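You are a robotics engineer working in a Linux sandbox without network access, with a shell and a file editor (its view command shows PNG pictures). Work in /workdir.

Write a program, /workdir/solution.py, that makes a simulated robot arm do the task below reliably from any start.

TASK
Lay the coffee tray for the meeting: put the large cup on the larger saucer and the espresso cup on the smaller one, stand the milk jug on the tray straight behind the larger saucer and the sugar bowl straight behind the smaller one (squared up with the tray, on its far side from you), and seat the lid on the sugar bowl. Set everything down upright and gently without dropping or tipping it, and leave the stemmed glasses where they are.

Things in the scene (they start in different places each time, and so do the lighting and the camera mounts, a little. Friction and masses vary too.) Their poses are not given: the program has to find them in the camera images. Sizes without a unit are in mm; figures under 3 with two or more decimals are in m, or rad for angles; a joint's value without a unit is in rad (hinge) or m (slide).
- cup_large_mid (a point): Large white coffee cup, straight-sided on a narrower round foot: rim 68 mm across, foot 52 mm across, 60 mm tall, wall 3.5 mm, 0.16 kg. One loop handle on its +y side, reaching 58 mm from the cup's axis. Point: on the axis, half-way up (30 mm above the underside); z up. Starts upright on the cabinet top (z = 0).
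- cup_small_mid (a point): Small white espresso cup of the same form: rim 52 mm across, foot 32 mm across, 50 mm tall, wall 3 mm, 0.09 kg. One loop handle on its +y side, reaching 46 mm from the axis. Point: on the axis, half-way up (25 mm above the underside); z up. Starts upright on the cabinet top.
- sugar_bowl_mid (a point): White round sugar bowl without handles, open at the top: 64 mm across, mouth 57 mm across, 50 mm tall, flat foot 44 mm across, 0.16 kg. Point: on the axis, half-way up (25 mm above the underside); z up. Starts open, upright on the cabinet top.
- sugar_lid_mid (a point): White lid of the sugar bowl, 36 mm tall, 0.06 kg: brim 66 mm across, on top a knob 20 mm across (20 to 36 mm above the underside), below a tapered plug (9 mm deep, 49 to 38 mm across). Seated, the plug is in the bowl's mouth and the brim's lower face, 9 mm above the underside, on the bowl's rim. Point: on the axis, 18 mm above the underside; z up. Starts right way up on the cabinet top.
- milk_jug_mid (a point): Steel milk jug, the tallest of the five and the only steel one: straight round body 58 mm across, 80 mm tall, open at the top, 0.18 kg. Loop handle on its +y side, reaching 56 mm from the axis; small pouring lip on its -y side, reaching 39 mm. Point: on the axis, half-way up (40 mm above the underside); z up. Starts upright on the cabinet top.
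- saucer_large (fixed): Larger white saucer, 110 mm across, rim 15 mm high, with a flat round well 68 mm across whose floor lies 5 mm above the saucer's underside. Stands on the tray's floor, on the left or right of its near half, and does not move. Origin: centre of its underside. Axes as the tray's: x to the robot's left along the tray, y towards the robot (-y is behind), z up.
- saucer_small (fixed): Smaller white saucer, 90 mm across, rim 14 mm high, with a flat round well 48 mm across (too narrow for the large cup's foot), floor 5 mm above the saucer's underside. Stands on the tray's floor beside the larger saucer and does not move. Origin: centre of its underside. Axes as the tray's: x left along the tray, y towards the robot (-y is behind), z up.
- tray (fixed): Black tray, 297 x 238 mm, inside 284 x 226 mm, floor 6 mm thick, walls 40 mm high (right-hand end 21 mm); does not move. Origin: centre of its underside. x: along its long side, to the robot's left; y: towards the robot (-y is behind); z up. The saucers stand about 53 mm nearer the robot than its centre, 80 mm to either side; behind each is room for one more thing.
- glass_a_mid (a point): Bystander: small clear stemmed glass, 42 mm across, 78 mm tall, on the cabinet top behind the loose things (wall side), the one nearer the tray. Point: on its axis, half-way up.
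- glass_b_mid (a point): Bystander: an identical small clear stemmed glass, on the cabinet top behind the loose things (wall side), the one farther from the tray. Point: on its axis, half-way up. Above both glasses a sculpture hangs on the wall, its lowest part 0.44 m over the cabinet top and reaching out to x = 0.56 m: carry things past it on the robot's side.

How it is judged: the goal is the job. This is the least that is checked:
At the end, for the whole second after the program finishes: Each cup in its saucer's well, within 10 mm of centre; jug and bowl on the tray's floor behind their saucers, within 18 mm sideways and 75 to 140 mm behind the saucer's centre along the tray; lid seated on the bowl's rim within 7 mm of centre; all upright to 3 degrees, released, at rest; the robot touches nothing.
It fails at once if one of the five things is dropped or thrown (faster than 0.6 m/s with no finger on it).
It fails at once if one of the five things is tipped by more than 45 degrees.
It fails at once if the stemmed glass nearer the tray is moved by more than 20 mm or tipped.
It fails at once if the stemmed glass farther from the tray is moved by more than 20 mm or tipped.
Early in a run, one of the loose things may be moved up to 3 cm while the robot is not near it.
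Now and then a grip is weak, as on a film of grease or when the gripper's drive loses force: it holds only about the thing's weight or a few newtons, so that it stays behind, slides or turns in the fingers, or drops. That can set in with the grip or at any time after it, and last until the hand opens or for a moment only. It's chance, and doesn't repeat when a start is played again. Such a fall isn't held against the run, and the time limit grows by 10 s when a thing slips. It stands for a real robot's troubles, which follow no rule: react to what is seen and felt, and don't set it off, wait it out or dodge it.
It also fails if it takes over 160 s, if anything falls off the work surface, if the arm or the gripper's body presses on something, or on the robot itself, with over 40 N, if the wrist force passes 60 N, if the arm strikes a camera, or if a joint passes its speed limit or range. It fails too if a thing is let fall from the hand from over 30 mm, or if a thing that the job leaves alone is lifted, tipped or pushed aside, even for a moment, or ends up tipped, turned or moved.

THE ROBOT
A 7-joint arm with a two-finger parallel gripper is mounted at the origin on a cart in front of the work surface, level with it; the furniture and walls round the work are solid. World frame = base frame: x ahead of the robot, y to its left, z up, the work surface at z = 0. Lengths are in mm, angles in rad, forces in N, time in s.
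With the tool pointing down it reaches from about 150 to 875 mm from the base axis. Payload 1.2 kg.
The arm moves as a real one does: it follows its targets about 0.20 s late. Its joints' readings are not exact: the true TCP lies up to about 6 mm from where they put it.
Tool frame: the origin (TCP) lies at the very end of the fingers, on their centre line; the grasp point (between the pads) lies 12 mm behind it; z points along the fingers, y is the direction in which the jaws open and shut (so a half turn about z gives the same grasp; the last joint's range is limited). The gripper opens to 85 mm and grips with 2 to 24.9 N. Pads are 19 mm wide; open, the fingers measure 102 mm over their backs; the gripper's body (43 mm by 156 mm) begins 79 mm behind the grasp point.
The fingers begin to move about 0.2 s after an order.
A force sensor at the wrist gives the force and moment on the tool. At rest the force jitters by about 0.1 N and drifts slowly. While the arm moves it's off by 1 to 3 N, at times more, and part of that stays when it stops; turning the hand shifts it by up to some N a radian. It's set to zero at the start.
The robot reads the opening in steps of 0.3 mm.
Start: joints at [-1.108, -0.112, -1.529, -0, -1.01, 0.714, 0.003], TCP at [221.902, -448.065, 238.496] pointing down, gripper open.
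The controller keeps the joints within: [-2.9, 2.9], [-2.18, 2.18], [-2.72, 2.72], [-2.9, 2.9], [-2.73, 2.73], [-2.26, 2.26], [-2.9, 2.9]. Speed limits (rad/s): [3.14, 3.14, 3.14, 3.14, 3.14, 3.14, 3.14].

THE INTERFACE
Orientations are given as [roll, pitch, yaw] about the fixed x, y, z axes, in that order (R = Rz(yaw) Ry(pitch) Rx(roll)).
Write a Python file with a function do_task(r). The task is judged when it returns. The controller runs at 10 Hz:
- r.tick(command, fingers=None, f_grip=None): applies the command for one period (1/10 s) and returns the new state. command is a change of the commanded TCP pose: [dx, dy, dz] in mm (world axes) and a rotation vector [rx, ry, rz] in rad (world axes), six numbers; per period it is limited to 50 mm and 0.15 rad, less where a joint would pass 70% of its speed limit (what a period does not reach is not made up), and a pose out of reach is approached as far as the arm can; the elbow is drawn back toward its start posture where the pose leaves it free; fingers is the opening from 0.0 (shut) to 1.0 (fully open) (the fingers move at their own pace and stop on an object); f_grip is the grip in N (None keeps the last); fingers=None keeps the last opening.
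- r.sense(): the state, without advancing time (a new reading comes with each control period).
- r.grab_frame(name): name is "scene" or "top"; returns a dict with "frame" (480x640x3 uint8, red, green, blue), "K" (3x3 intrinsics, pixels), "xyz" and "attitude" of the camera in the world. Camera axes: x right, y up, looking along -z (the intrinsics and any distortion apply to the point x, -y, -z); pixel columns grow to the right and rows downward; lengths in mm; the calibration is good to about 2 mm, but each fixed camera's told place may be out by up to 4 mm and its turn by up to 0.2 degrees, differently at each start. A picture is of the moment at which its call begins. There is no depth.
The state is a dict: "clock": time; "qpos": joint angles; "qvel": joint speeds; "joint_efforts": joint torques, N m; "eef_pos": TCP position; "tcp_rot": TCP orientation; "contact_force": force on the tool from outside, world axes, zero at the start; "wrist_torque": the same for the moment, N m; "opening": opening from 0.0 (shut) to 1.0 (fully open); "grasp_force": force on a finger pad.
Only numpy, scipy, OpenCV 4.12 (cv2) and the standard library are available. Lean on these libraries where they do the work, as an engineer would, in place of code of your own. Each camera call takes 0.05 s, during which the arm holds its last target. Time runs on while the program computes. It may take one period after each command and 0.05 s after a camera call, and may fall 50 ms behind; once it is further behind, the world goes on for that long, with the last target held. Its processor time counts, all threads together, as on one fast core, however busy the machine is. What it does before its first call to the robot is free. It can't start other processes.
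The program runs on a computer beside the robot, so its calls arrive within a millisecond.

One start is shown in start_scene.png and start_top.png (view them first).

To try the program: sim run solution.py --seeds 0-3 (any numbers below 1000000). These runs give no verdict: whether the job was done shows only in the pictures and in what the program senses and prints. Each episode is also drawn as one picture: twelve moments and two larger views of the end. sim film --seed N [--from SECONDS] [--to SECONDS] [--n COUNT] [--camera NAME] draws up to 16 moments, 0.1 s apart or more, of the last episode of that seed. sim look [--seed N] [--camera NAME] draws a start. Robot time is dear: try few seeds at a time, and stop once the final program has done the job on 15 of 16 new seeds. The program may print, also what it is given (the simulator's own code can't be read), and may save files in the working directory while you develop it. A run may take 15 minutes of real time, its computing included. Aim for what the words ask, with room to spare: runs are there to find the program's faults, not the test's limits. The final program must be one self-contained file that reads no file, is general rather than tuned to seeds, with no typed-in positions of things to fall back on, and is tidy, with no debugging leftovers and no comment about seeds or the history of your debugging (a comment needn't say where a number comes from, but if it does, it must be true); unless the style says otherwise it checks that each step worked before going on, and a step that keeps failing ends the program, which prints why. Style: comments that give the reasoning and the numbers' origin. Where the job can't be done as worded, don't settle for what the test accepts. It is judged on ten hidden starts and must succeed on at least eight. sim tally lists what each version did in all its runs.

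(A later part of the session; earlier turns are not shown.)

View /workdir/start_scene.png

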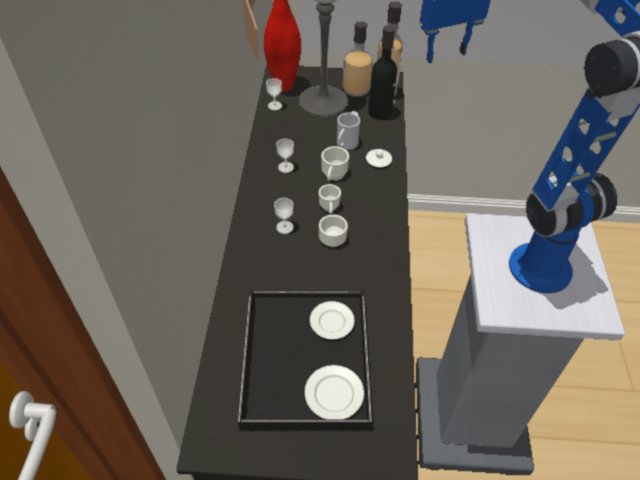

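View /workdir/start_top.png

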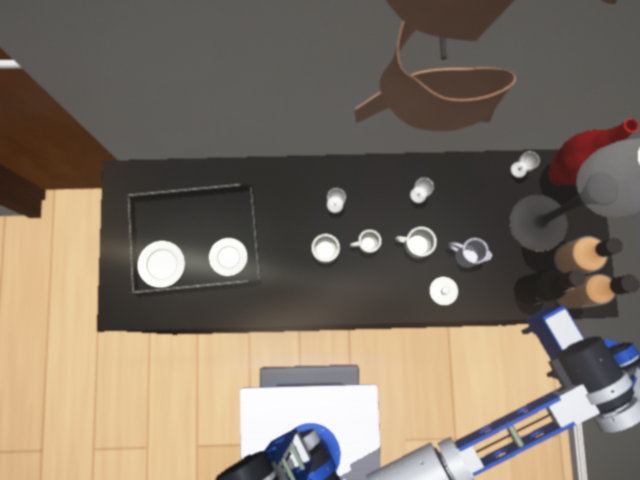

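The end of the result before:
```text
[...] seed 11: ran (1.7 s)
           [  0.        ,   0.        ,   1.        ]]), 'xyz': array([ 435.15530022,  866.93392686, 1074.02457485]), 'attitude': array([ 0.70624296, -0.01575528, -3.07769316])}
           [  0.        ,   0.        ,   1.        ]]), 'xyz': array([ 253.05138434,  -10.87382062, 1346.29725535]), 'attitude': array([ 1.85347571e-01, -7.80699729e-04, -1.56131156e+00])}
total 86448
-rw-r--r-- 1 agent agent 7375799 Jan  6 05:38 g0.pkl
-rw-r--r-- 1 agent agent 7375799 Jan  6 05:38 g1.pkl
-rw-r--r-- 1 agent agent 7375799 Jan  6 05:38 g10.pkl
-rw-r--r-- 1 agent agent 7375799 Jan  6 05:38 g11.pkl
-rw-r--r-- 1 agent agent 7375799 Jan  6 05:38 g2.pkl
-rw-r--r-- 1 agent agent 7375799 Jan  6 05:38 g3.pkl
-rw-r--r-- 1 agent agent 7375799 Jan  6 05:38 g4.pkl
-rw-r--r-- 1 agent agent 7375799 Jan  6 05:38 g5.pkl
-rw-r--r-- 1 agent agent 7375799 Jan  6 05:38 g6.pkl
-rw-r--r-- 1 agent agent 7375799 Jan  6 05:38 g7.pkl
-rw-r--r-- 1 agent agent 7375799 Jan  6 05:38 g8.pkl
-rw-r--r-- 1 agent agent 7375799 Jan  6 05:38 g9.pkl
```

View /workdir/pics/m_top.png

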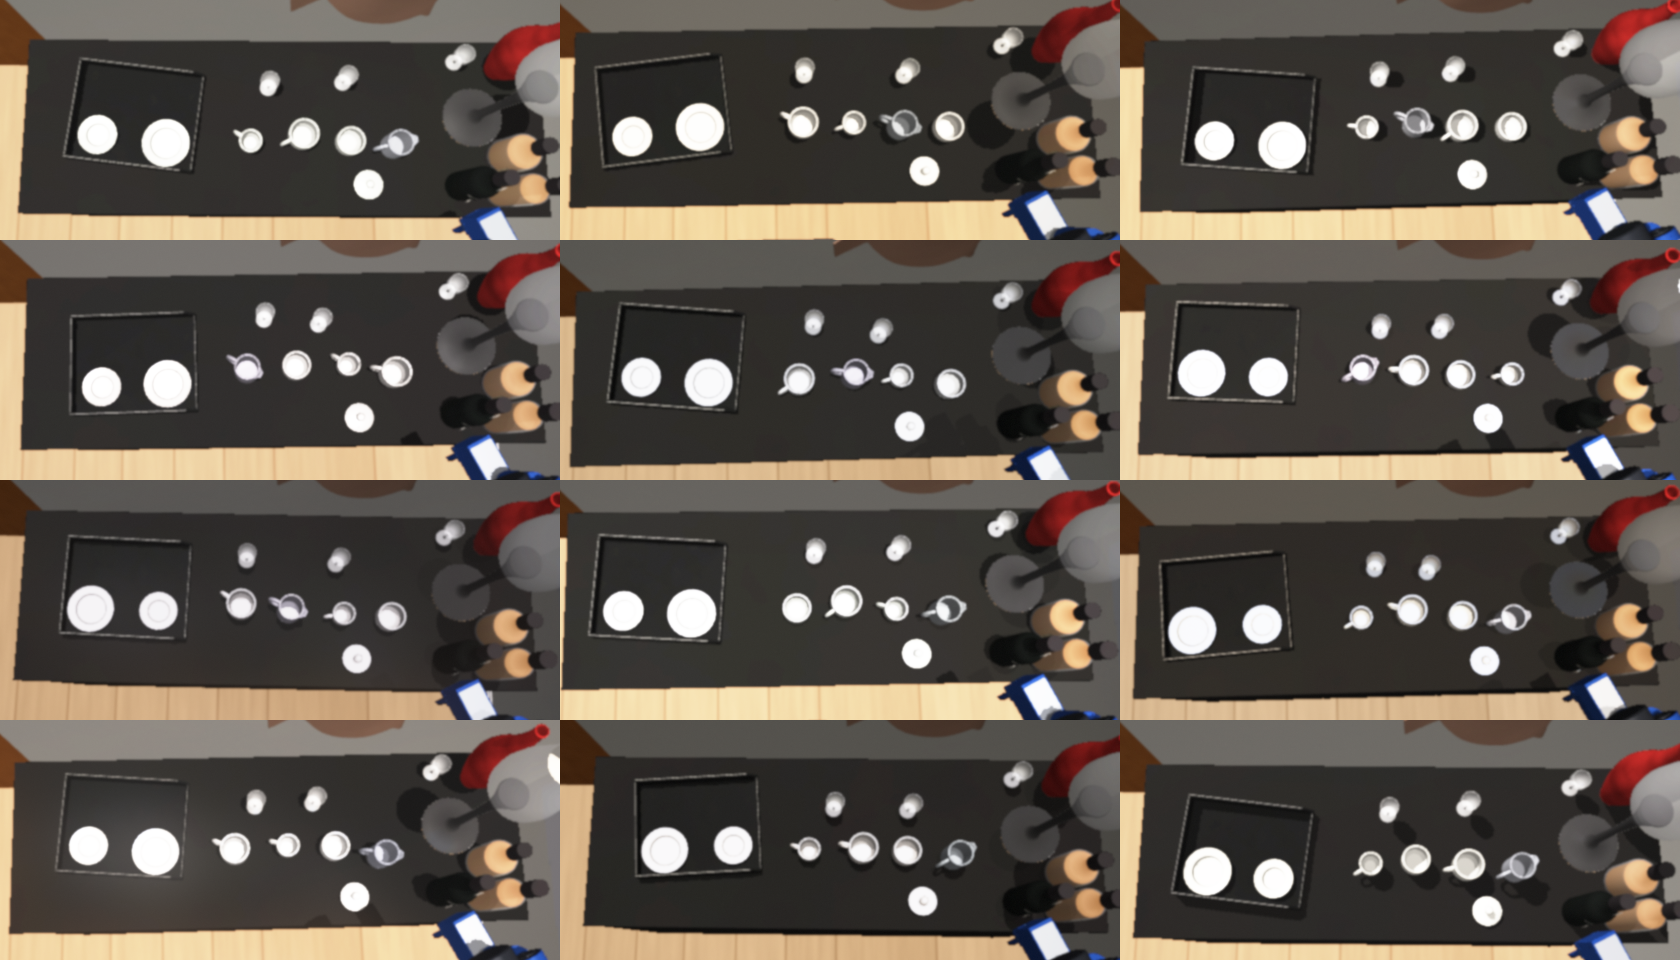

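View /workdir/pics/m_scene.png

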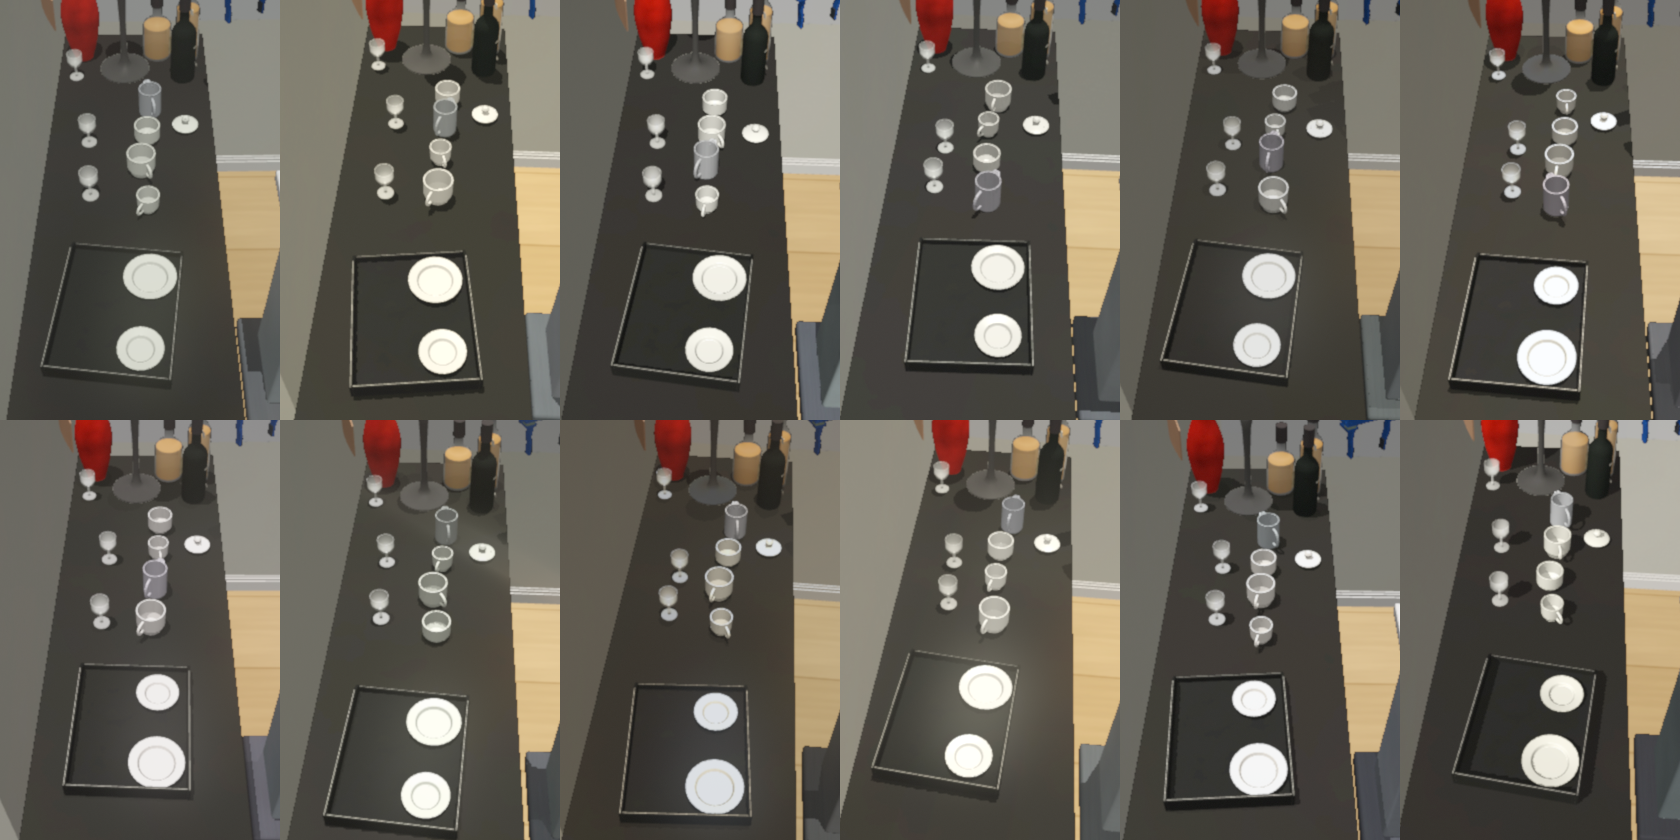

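```bash
cd /workdir; cat > z.py <<'E'
import pickle,cv2,numpy as np
ims=[]
for i in (1,6,7,11):
    d=pickle.load(open(f'data/g{i}.pkl','rb'))
    f=[x['frame'].astype(float) for x in d['top']]
    print(np.std(f[0]-f[1])/1.41, [x['xyz'] for x in d['top']][:2], d['top'][0]['K'][0], d['s']['eef_pos'], d['s']['qpos'], d['s']['tcp_rot'])
    ims.append(cv2.resize(d['top'][0]['frame'][170:330,290:520,::-1],None,fx=4,fy=4,interpolation=cv2.INTER_NEAREST))
cv2.imwrite('pics/z.png',np.vstack([np.hstack(ims[:2]),np.hstack(ims[2:])]))
ims=[]
for i in (1,6,7,11):
    d=pickle.load(open(f'data/g{i}.pkl','rb'))
    ims.append(cv2.resize(d['scene'][0]['frame'][0:270,250:500,::-1],None,fx=3,fy=3,interpolation=cv2.INTER_CUBIC))
cv2.imwrite('pics/z2.png',np.vstack([np.hstack(ims[:2]),np.hstack(ims[2:])]))
E
python3 z.py
```

View /workdir/pics/z.png

View /workdir/pics/z2.png

```text
0.551349664479667 [array([ 275.47198524,   -8.48049197, 1349.18524823]), array([ 275.47198524,   -8.48049197, 1349.18524823])] [575.08096127   0.         312.03170606] [ 222.06675805 -446.15498344  236.14938312] [-1.10829322 -0.10789293 -1.52946254  0.00290626 -1.01582991  0.71162991
  0.00342948] [ 3.13874414 -0.00744593  2.03032333]
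0.5693349433325976 [array([ 259.70714379,  -28.65939704, 1375.54519841]), array([ 259.70714379,  -28.65939704, 1375.54519841])] [575.08096127   0.         312.03170606] [ 222.06556251 -446.15409788  236.15024471] [-1.10829508 -0.10789495 -1.52946243  0.00290687 -1.01583234  0.71163098
  0.00342988] [ 3.13874354 -0.00744731  2.03032117]
0.540828822250918 [array([ 277.29477037,    1.50212025, 1345.38859147]), array([ 277.29477037,    1.50212025, 1345.38859147])] [575.08096127   0.         312.03170606] [ 222.06588302 -446.15637291  236.14921117] [-1.10829445 -0.1078928  -1.52946279  0.00290434 -1.01582954  0.7116273
  0.0034298 ] [ 3.13874602 -0.00744333  2.03032147]
0.5532281708682459 [array([ 253.05138434,  -10.87382062, 1346.29725535]), array([ 253.05138434,  -10.87382062, 1346.29725535])] [575.08096127   0.         312.03170606] [ 222.06620571 -446.15431304  236.14854299] [-1.10829115 -0.10789351 -1.52946479  0.00290328 -1.01582903  0.71163134
  0.00342993] [ 3.13874709 -0.00744814  2.03032448]
```

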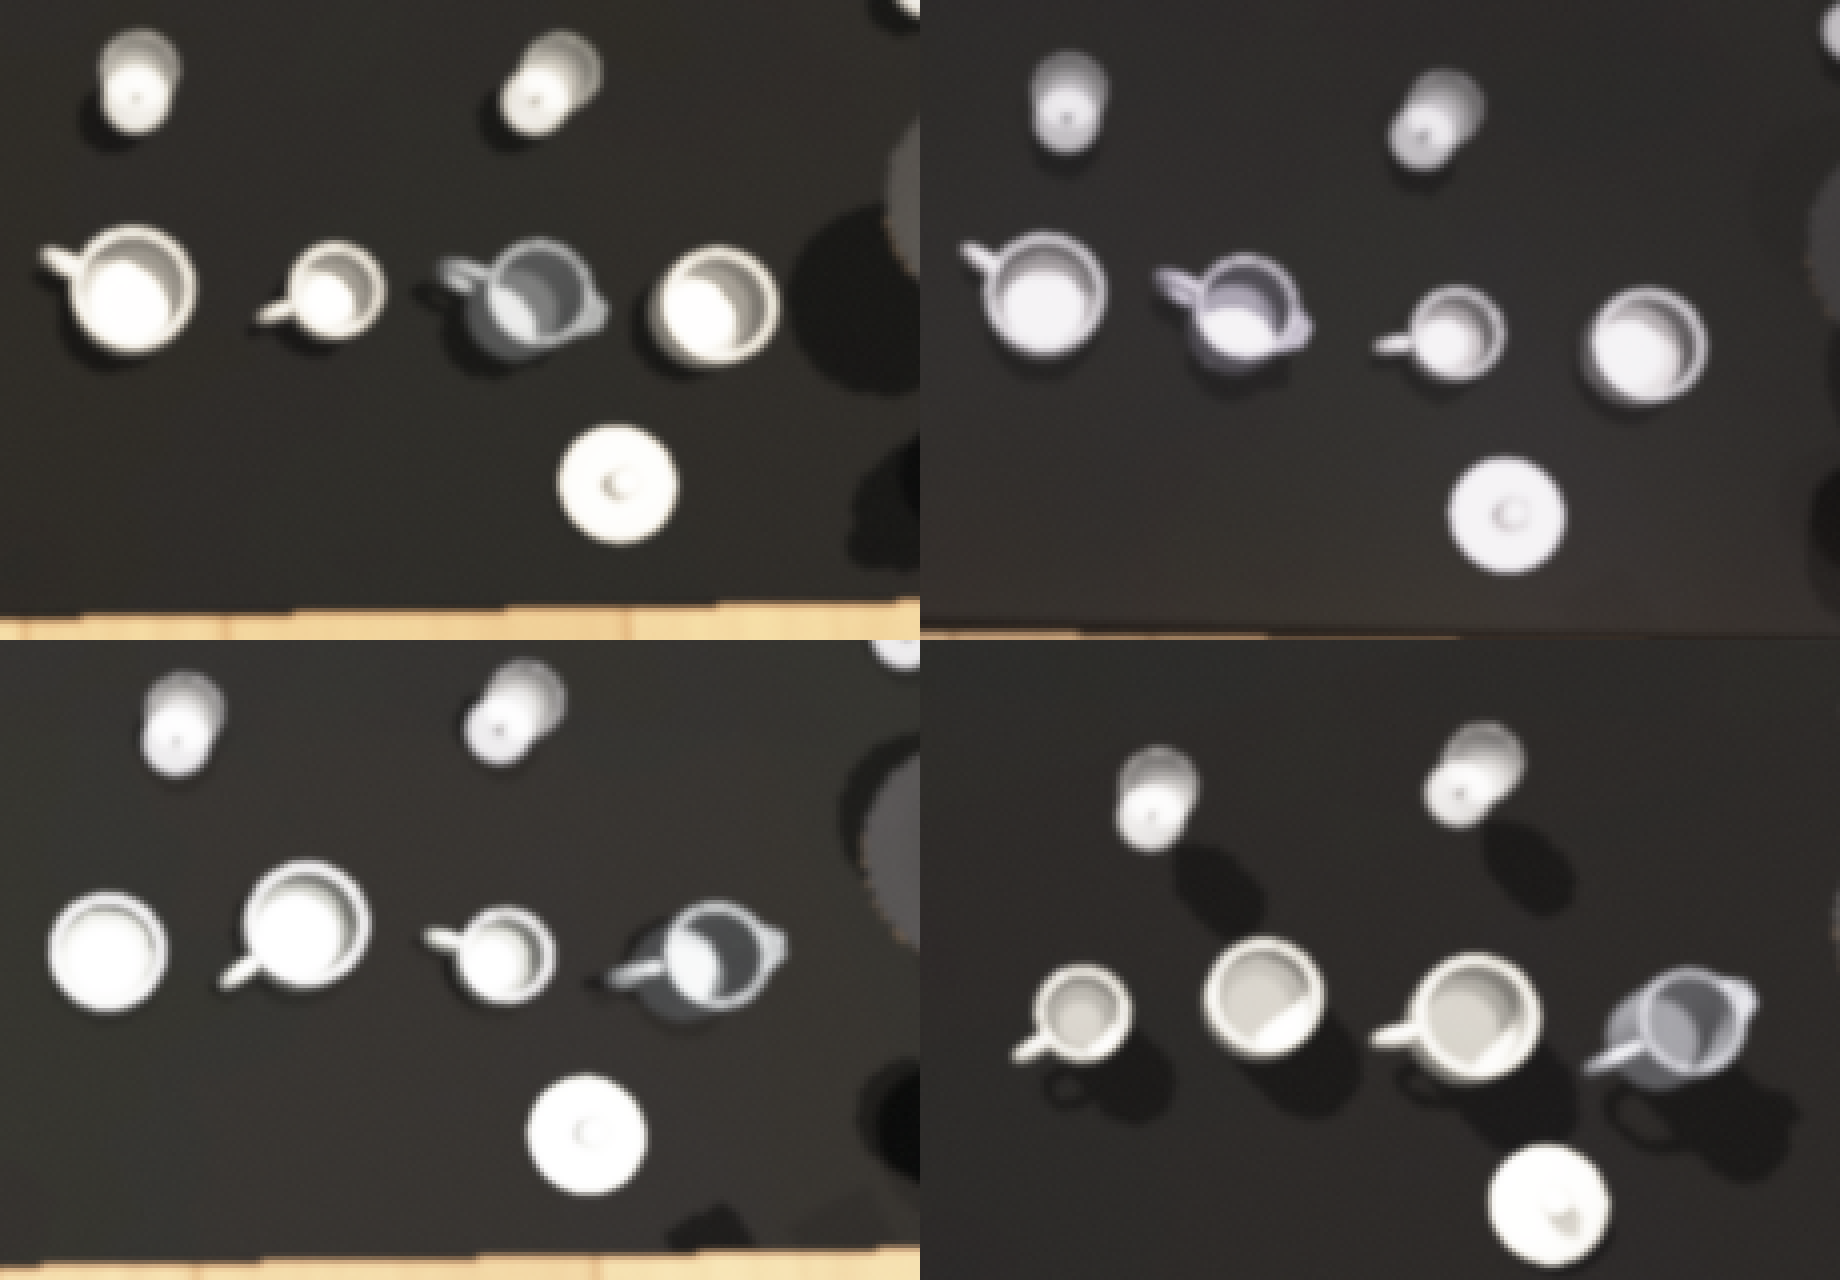

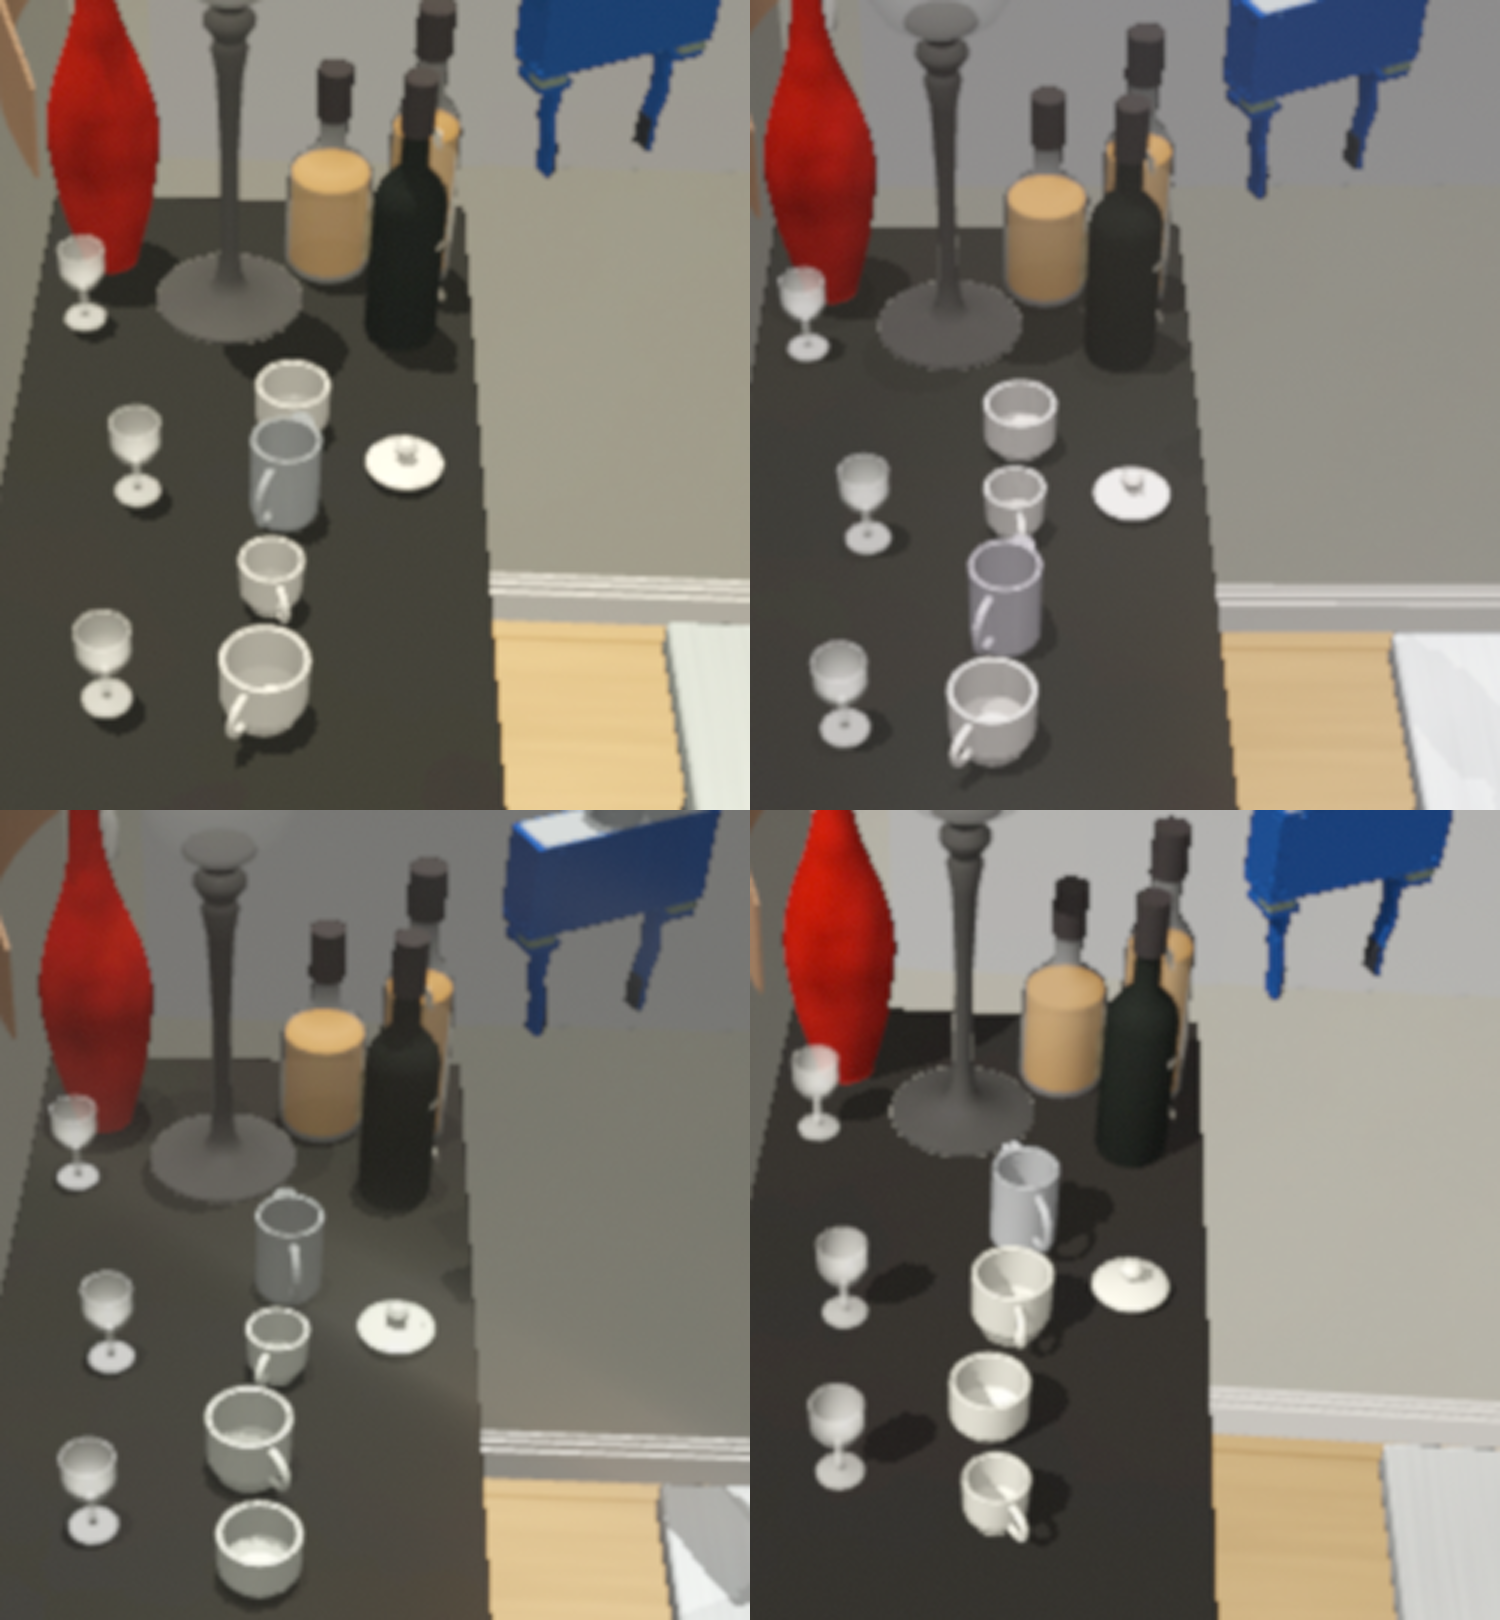

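```bash
cd /workdir; mkdir -p ex; cat > ex1.py <<'E'
import numpy as np, pickle
from scipy.spatial.transform import Rotation as Ro
def do_task(r):
    s=r.sense(); P=s['eef_pos'].copy(); R=Ro.from_euler('xyz',s['tcp_rot'])
    log=[];shots=[]
    def tick(c,**k):
        s=r.tick(c,**k); log.append((s,P.copy(),R.as_rotvec())); return s
    def go(p,yaw,T,**k):
        nonlocal P,R
        R1=Ro.from_euler('xyz',[np.pi,0,yaw]); n=int(T*10); d=np.array(p)-P; w=(R1*R.inv()).as_rotvec()
        u=np.linspace(0,1,n+1); u=np.diff(10*u**3-15*u**4+6*u**5)
        for a in u:
            P=P+a*d; R=Ro.from_rotvec(a*w)*R
            tick(np.r_[a*d,a*w],**k)
        for i in range(7): s=tick(np.zeros(6),**k)
        shots.append((s,r.grab_frame('scene'),r.grab_frame('top')))
        print(p,round(yaw,2),s['eef_pos'].round(1),s['tcp_rot'].round(3),s['qpos'].round(2),s['contact_force'].round(2))
    h=np.pi/2
    go([280,-250,200],h,2)
    go([450,-200,120],h,2)
    go([450,-330,120],h+.6,1.5)
    go([370,-50,100],h,2)
    go([370,-50,20],h,1.5)
    go([370,-50,20],h,1,fingers=0)
    for i in range(40):
        P[2]-=1; s=tick([0,0,-1,0,0,0])
        if s['contact_force'][2]-shots[-1][0]['contact_force'][2]>4: break
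    print([(round(l[0]['eef_pos'][2],1),round(l[0]['contact_force'][2],1)) for l in log[-28:]])
    go([370,-50,110],h,1.5,fingers=1)
    go([430,300,110],h,2.5)
    go([540,300,110],h+.6,1.5)
    go([540,150,110],h+1.4,1.5)
    go([300,0,150],h+.5,2.5)
    go([230,-200,200],h+.5,2)
    pickle.dump((log,shots),open('/workdir/ex/e1.pkl','wb'))
E
sim run ex1.py --seeds 0; cat > z.py <<'E'
import pickle,cv2,numpy as np
log,sh=pickle.load(open('ex/e1.pkl','rb'))
for k,n in ((1,'s'),(2,'t')):
    ims=[s[k]['frame'][:,:,::-1] for s in sh]
    cv2.imwrite(f'pics/z{n}.png',np.vstack([np.hstack(ims[i*3:i*3+3]) for i in range(4)]))
E
python3 z.py
```

View /workdir/pics/zs.png

View /workdir/pics/zt.png

```text
seed 0: ran (35.1 s)
  peaks (forces smoothed over 0.04 s; joint_speed as a share of its limit): {'wrist_N': 9.35, 'joint_speed': 0.39}
  printed:
    [280, -250, 200] 1.57 [ 279.9 -251.8  202.3] [-3.139  0.007  1.571] [-0.72 -0.43 -1.84 -0.01 -1.13  0.6   0.85] [ 2.63 -1.04 -0.24]
    [450, -200, 120] 1.57 [ 449.3 -201.7  122.3] [-3.137  0.007  1.571] [-0.41 -0.09 -1.74 -0.01 -0.94  0.56  1.16] [ 2.5  -1.11 -0.11]
    [450, -330, 120] 2.17 [ 449.8 -332.1  122.4] [-3.139  0.008  2.171] [-0.63  0.07 -1.59 -0.01 -0.88  0.6   0.34] [-0.72  0.35 -0.14]
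    [370, -50, 100] 1.57 [369.8 -51.7 102.3] [-3.139  0.007  1.571] [-0.13 -0.4  -2.02 -0.01 -1.06  0.47  1.44] [ 2.86 -1.12  0.16]
    [370, -50, 20] 1.57 [369.9 -51.9  22.4] [-3.139  0.007  1.571] [-0.13 -0.33 -2.14 -0.01 -0.97  0.37  1.45] [ 2.74 -0.93  0.17]
    [370, -50, 20] 1.57 [369.8 -51.9  22.2] [-3.138  0.007  1.571] [-0.13 -0.33 -2.14 -0.01 -0.97  0.37  1.45] [ 2.69 -1.1   0.21]
    [(np.float64(22.2), np.float64(0.2)), (np.float64(22.2), np.float64(0.1)), (np.float64(22.0), np.float64(0.1)), (np.float64(21.5), np.float64(0.3)), (np.float64(20.6), np.float64(0.2)), (np.float64(19.5), np.float64(0.0)), (np.float64(18.4), np.float64(0.1)), (np.float64(17.3), np.float64(0.2)), (np.float64(16.3), np.float64(0.1)), (np.float64(15.3), np.float64(0.2)), (np.float64(14.3), np.float64(0.0)), (np.float64(13.3), np.float64(0.0)), (np.float64(12.3), np.float64(0.2)), (np.float64(11.3), np.float64(0.2)), (np.float64(10.3), np.float64(-0.0)), (np.float64(9.3), np.float64(0.1)), (np.float64(8.3), np.float64(0.2)), (np.float64(7.3), np.float64(0.1)), (np.float64(6.3), np.float64(0.2)), (np.float64(5.3), np.float64(0.1)), (np.float64(4.3), np.float64(0.1)), (np.float64(3.3), np.float64(0.2)), (np.float64(2.3), np.float64(0.2)), (np.float64(1.3), np.float64(0.3)), (np.float64(0.3), np.float64(0.1)), (np.float64(-0.7), np.float64(0.1)), (np.float64(-1.7), np.float64(0.1)), (np.float64(-2.1), np.float64(5.4))]
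    [370, -50, 110] 1.57 [369.8 -51.8 112.3] [-3.139  0.007  1.571] [-0.13 -0.41 -2.01 -0.01 -1.06  0.49  1.44] [ 2.74 -0.98 -0.12]
    [430, 300, 110] 1.57 [429.9 298.1 112.4] [-3.139  0.007  1.571] [ 0.61 -0.01 -1.68 -0.   -0.91  0.57  2.18] [ 2.73 -1.07  0.12]
    [540, 300, 110] 2.17 [539.2 297.7 112.4] [-3.136  0.007  2.172] [ 0.51  0.22 -1.44 -0.01 -0.83  0.65  1.48] [-0.93  0.19  0.06]
    [540, 150, 110] 2.97 [539.9 148.2 112.4] [-3.139  0.008  2.971] [ 0.27  0.08 -1.6  -0.01 -0.88  0.58  0.45] [-5.46 -1.42  0.02]
    [300, 0, 150] 2.07 [299.8  -1.8 152.3] [-3.139  0.007  2.071] [ 0.01 -0.64 -2.06 -0.01 -1.21  0.51  1.08] [-0.06  0.2   0.1 ]
    [230, -200, 200] 2.07 [ 229.9 -201.8  202.3] [-3.139  0.007  2.072] [-0.71 -0.62 -1.95 -0.01 -1.23  0.58  0.36] [-0.06  0.3   0.06]
seed 0 drawn, picture: /workdir/pics/film_13_0.png
1 run
```

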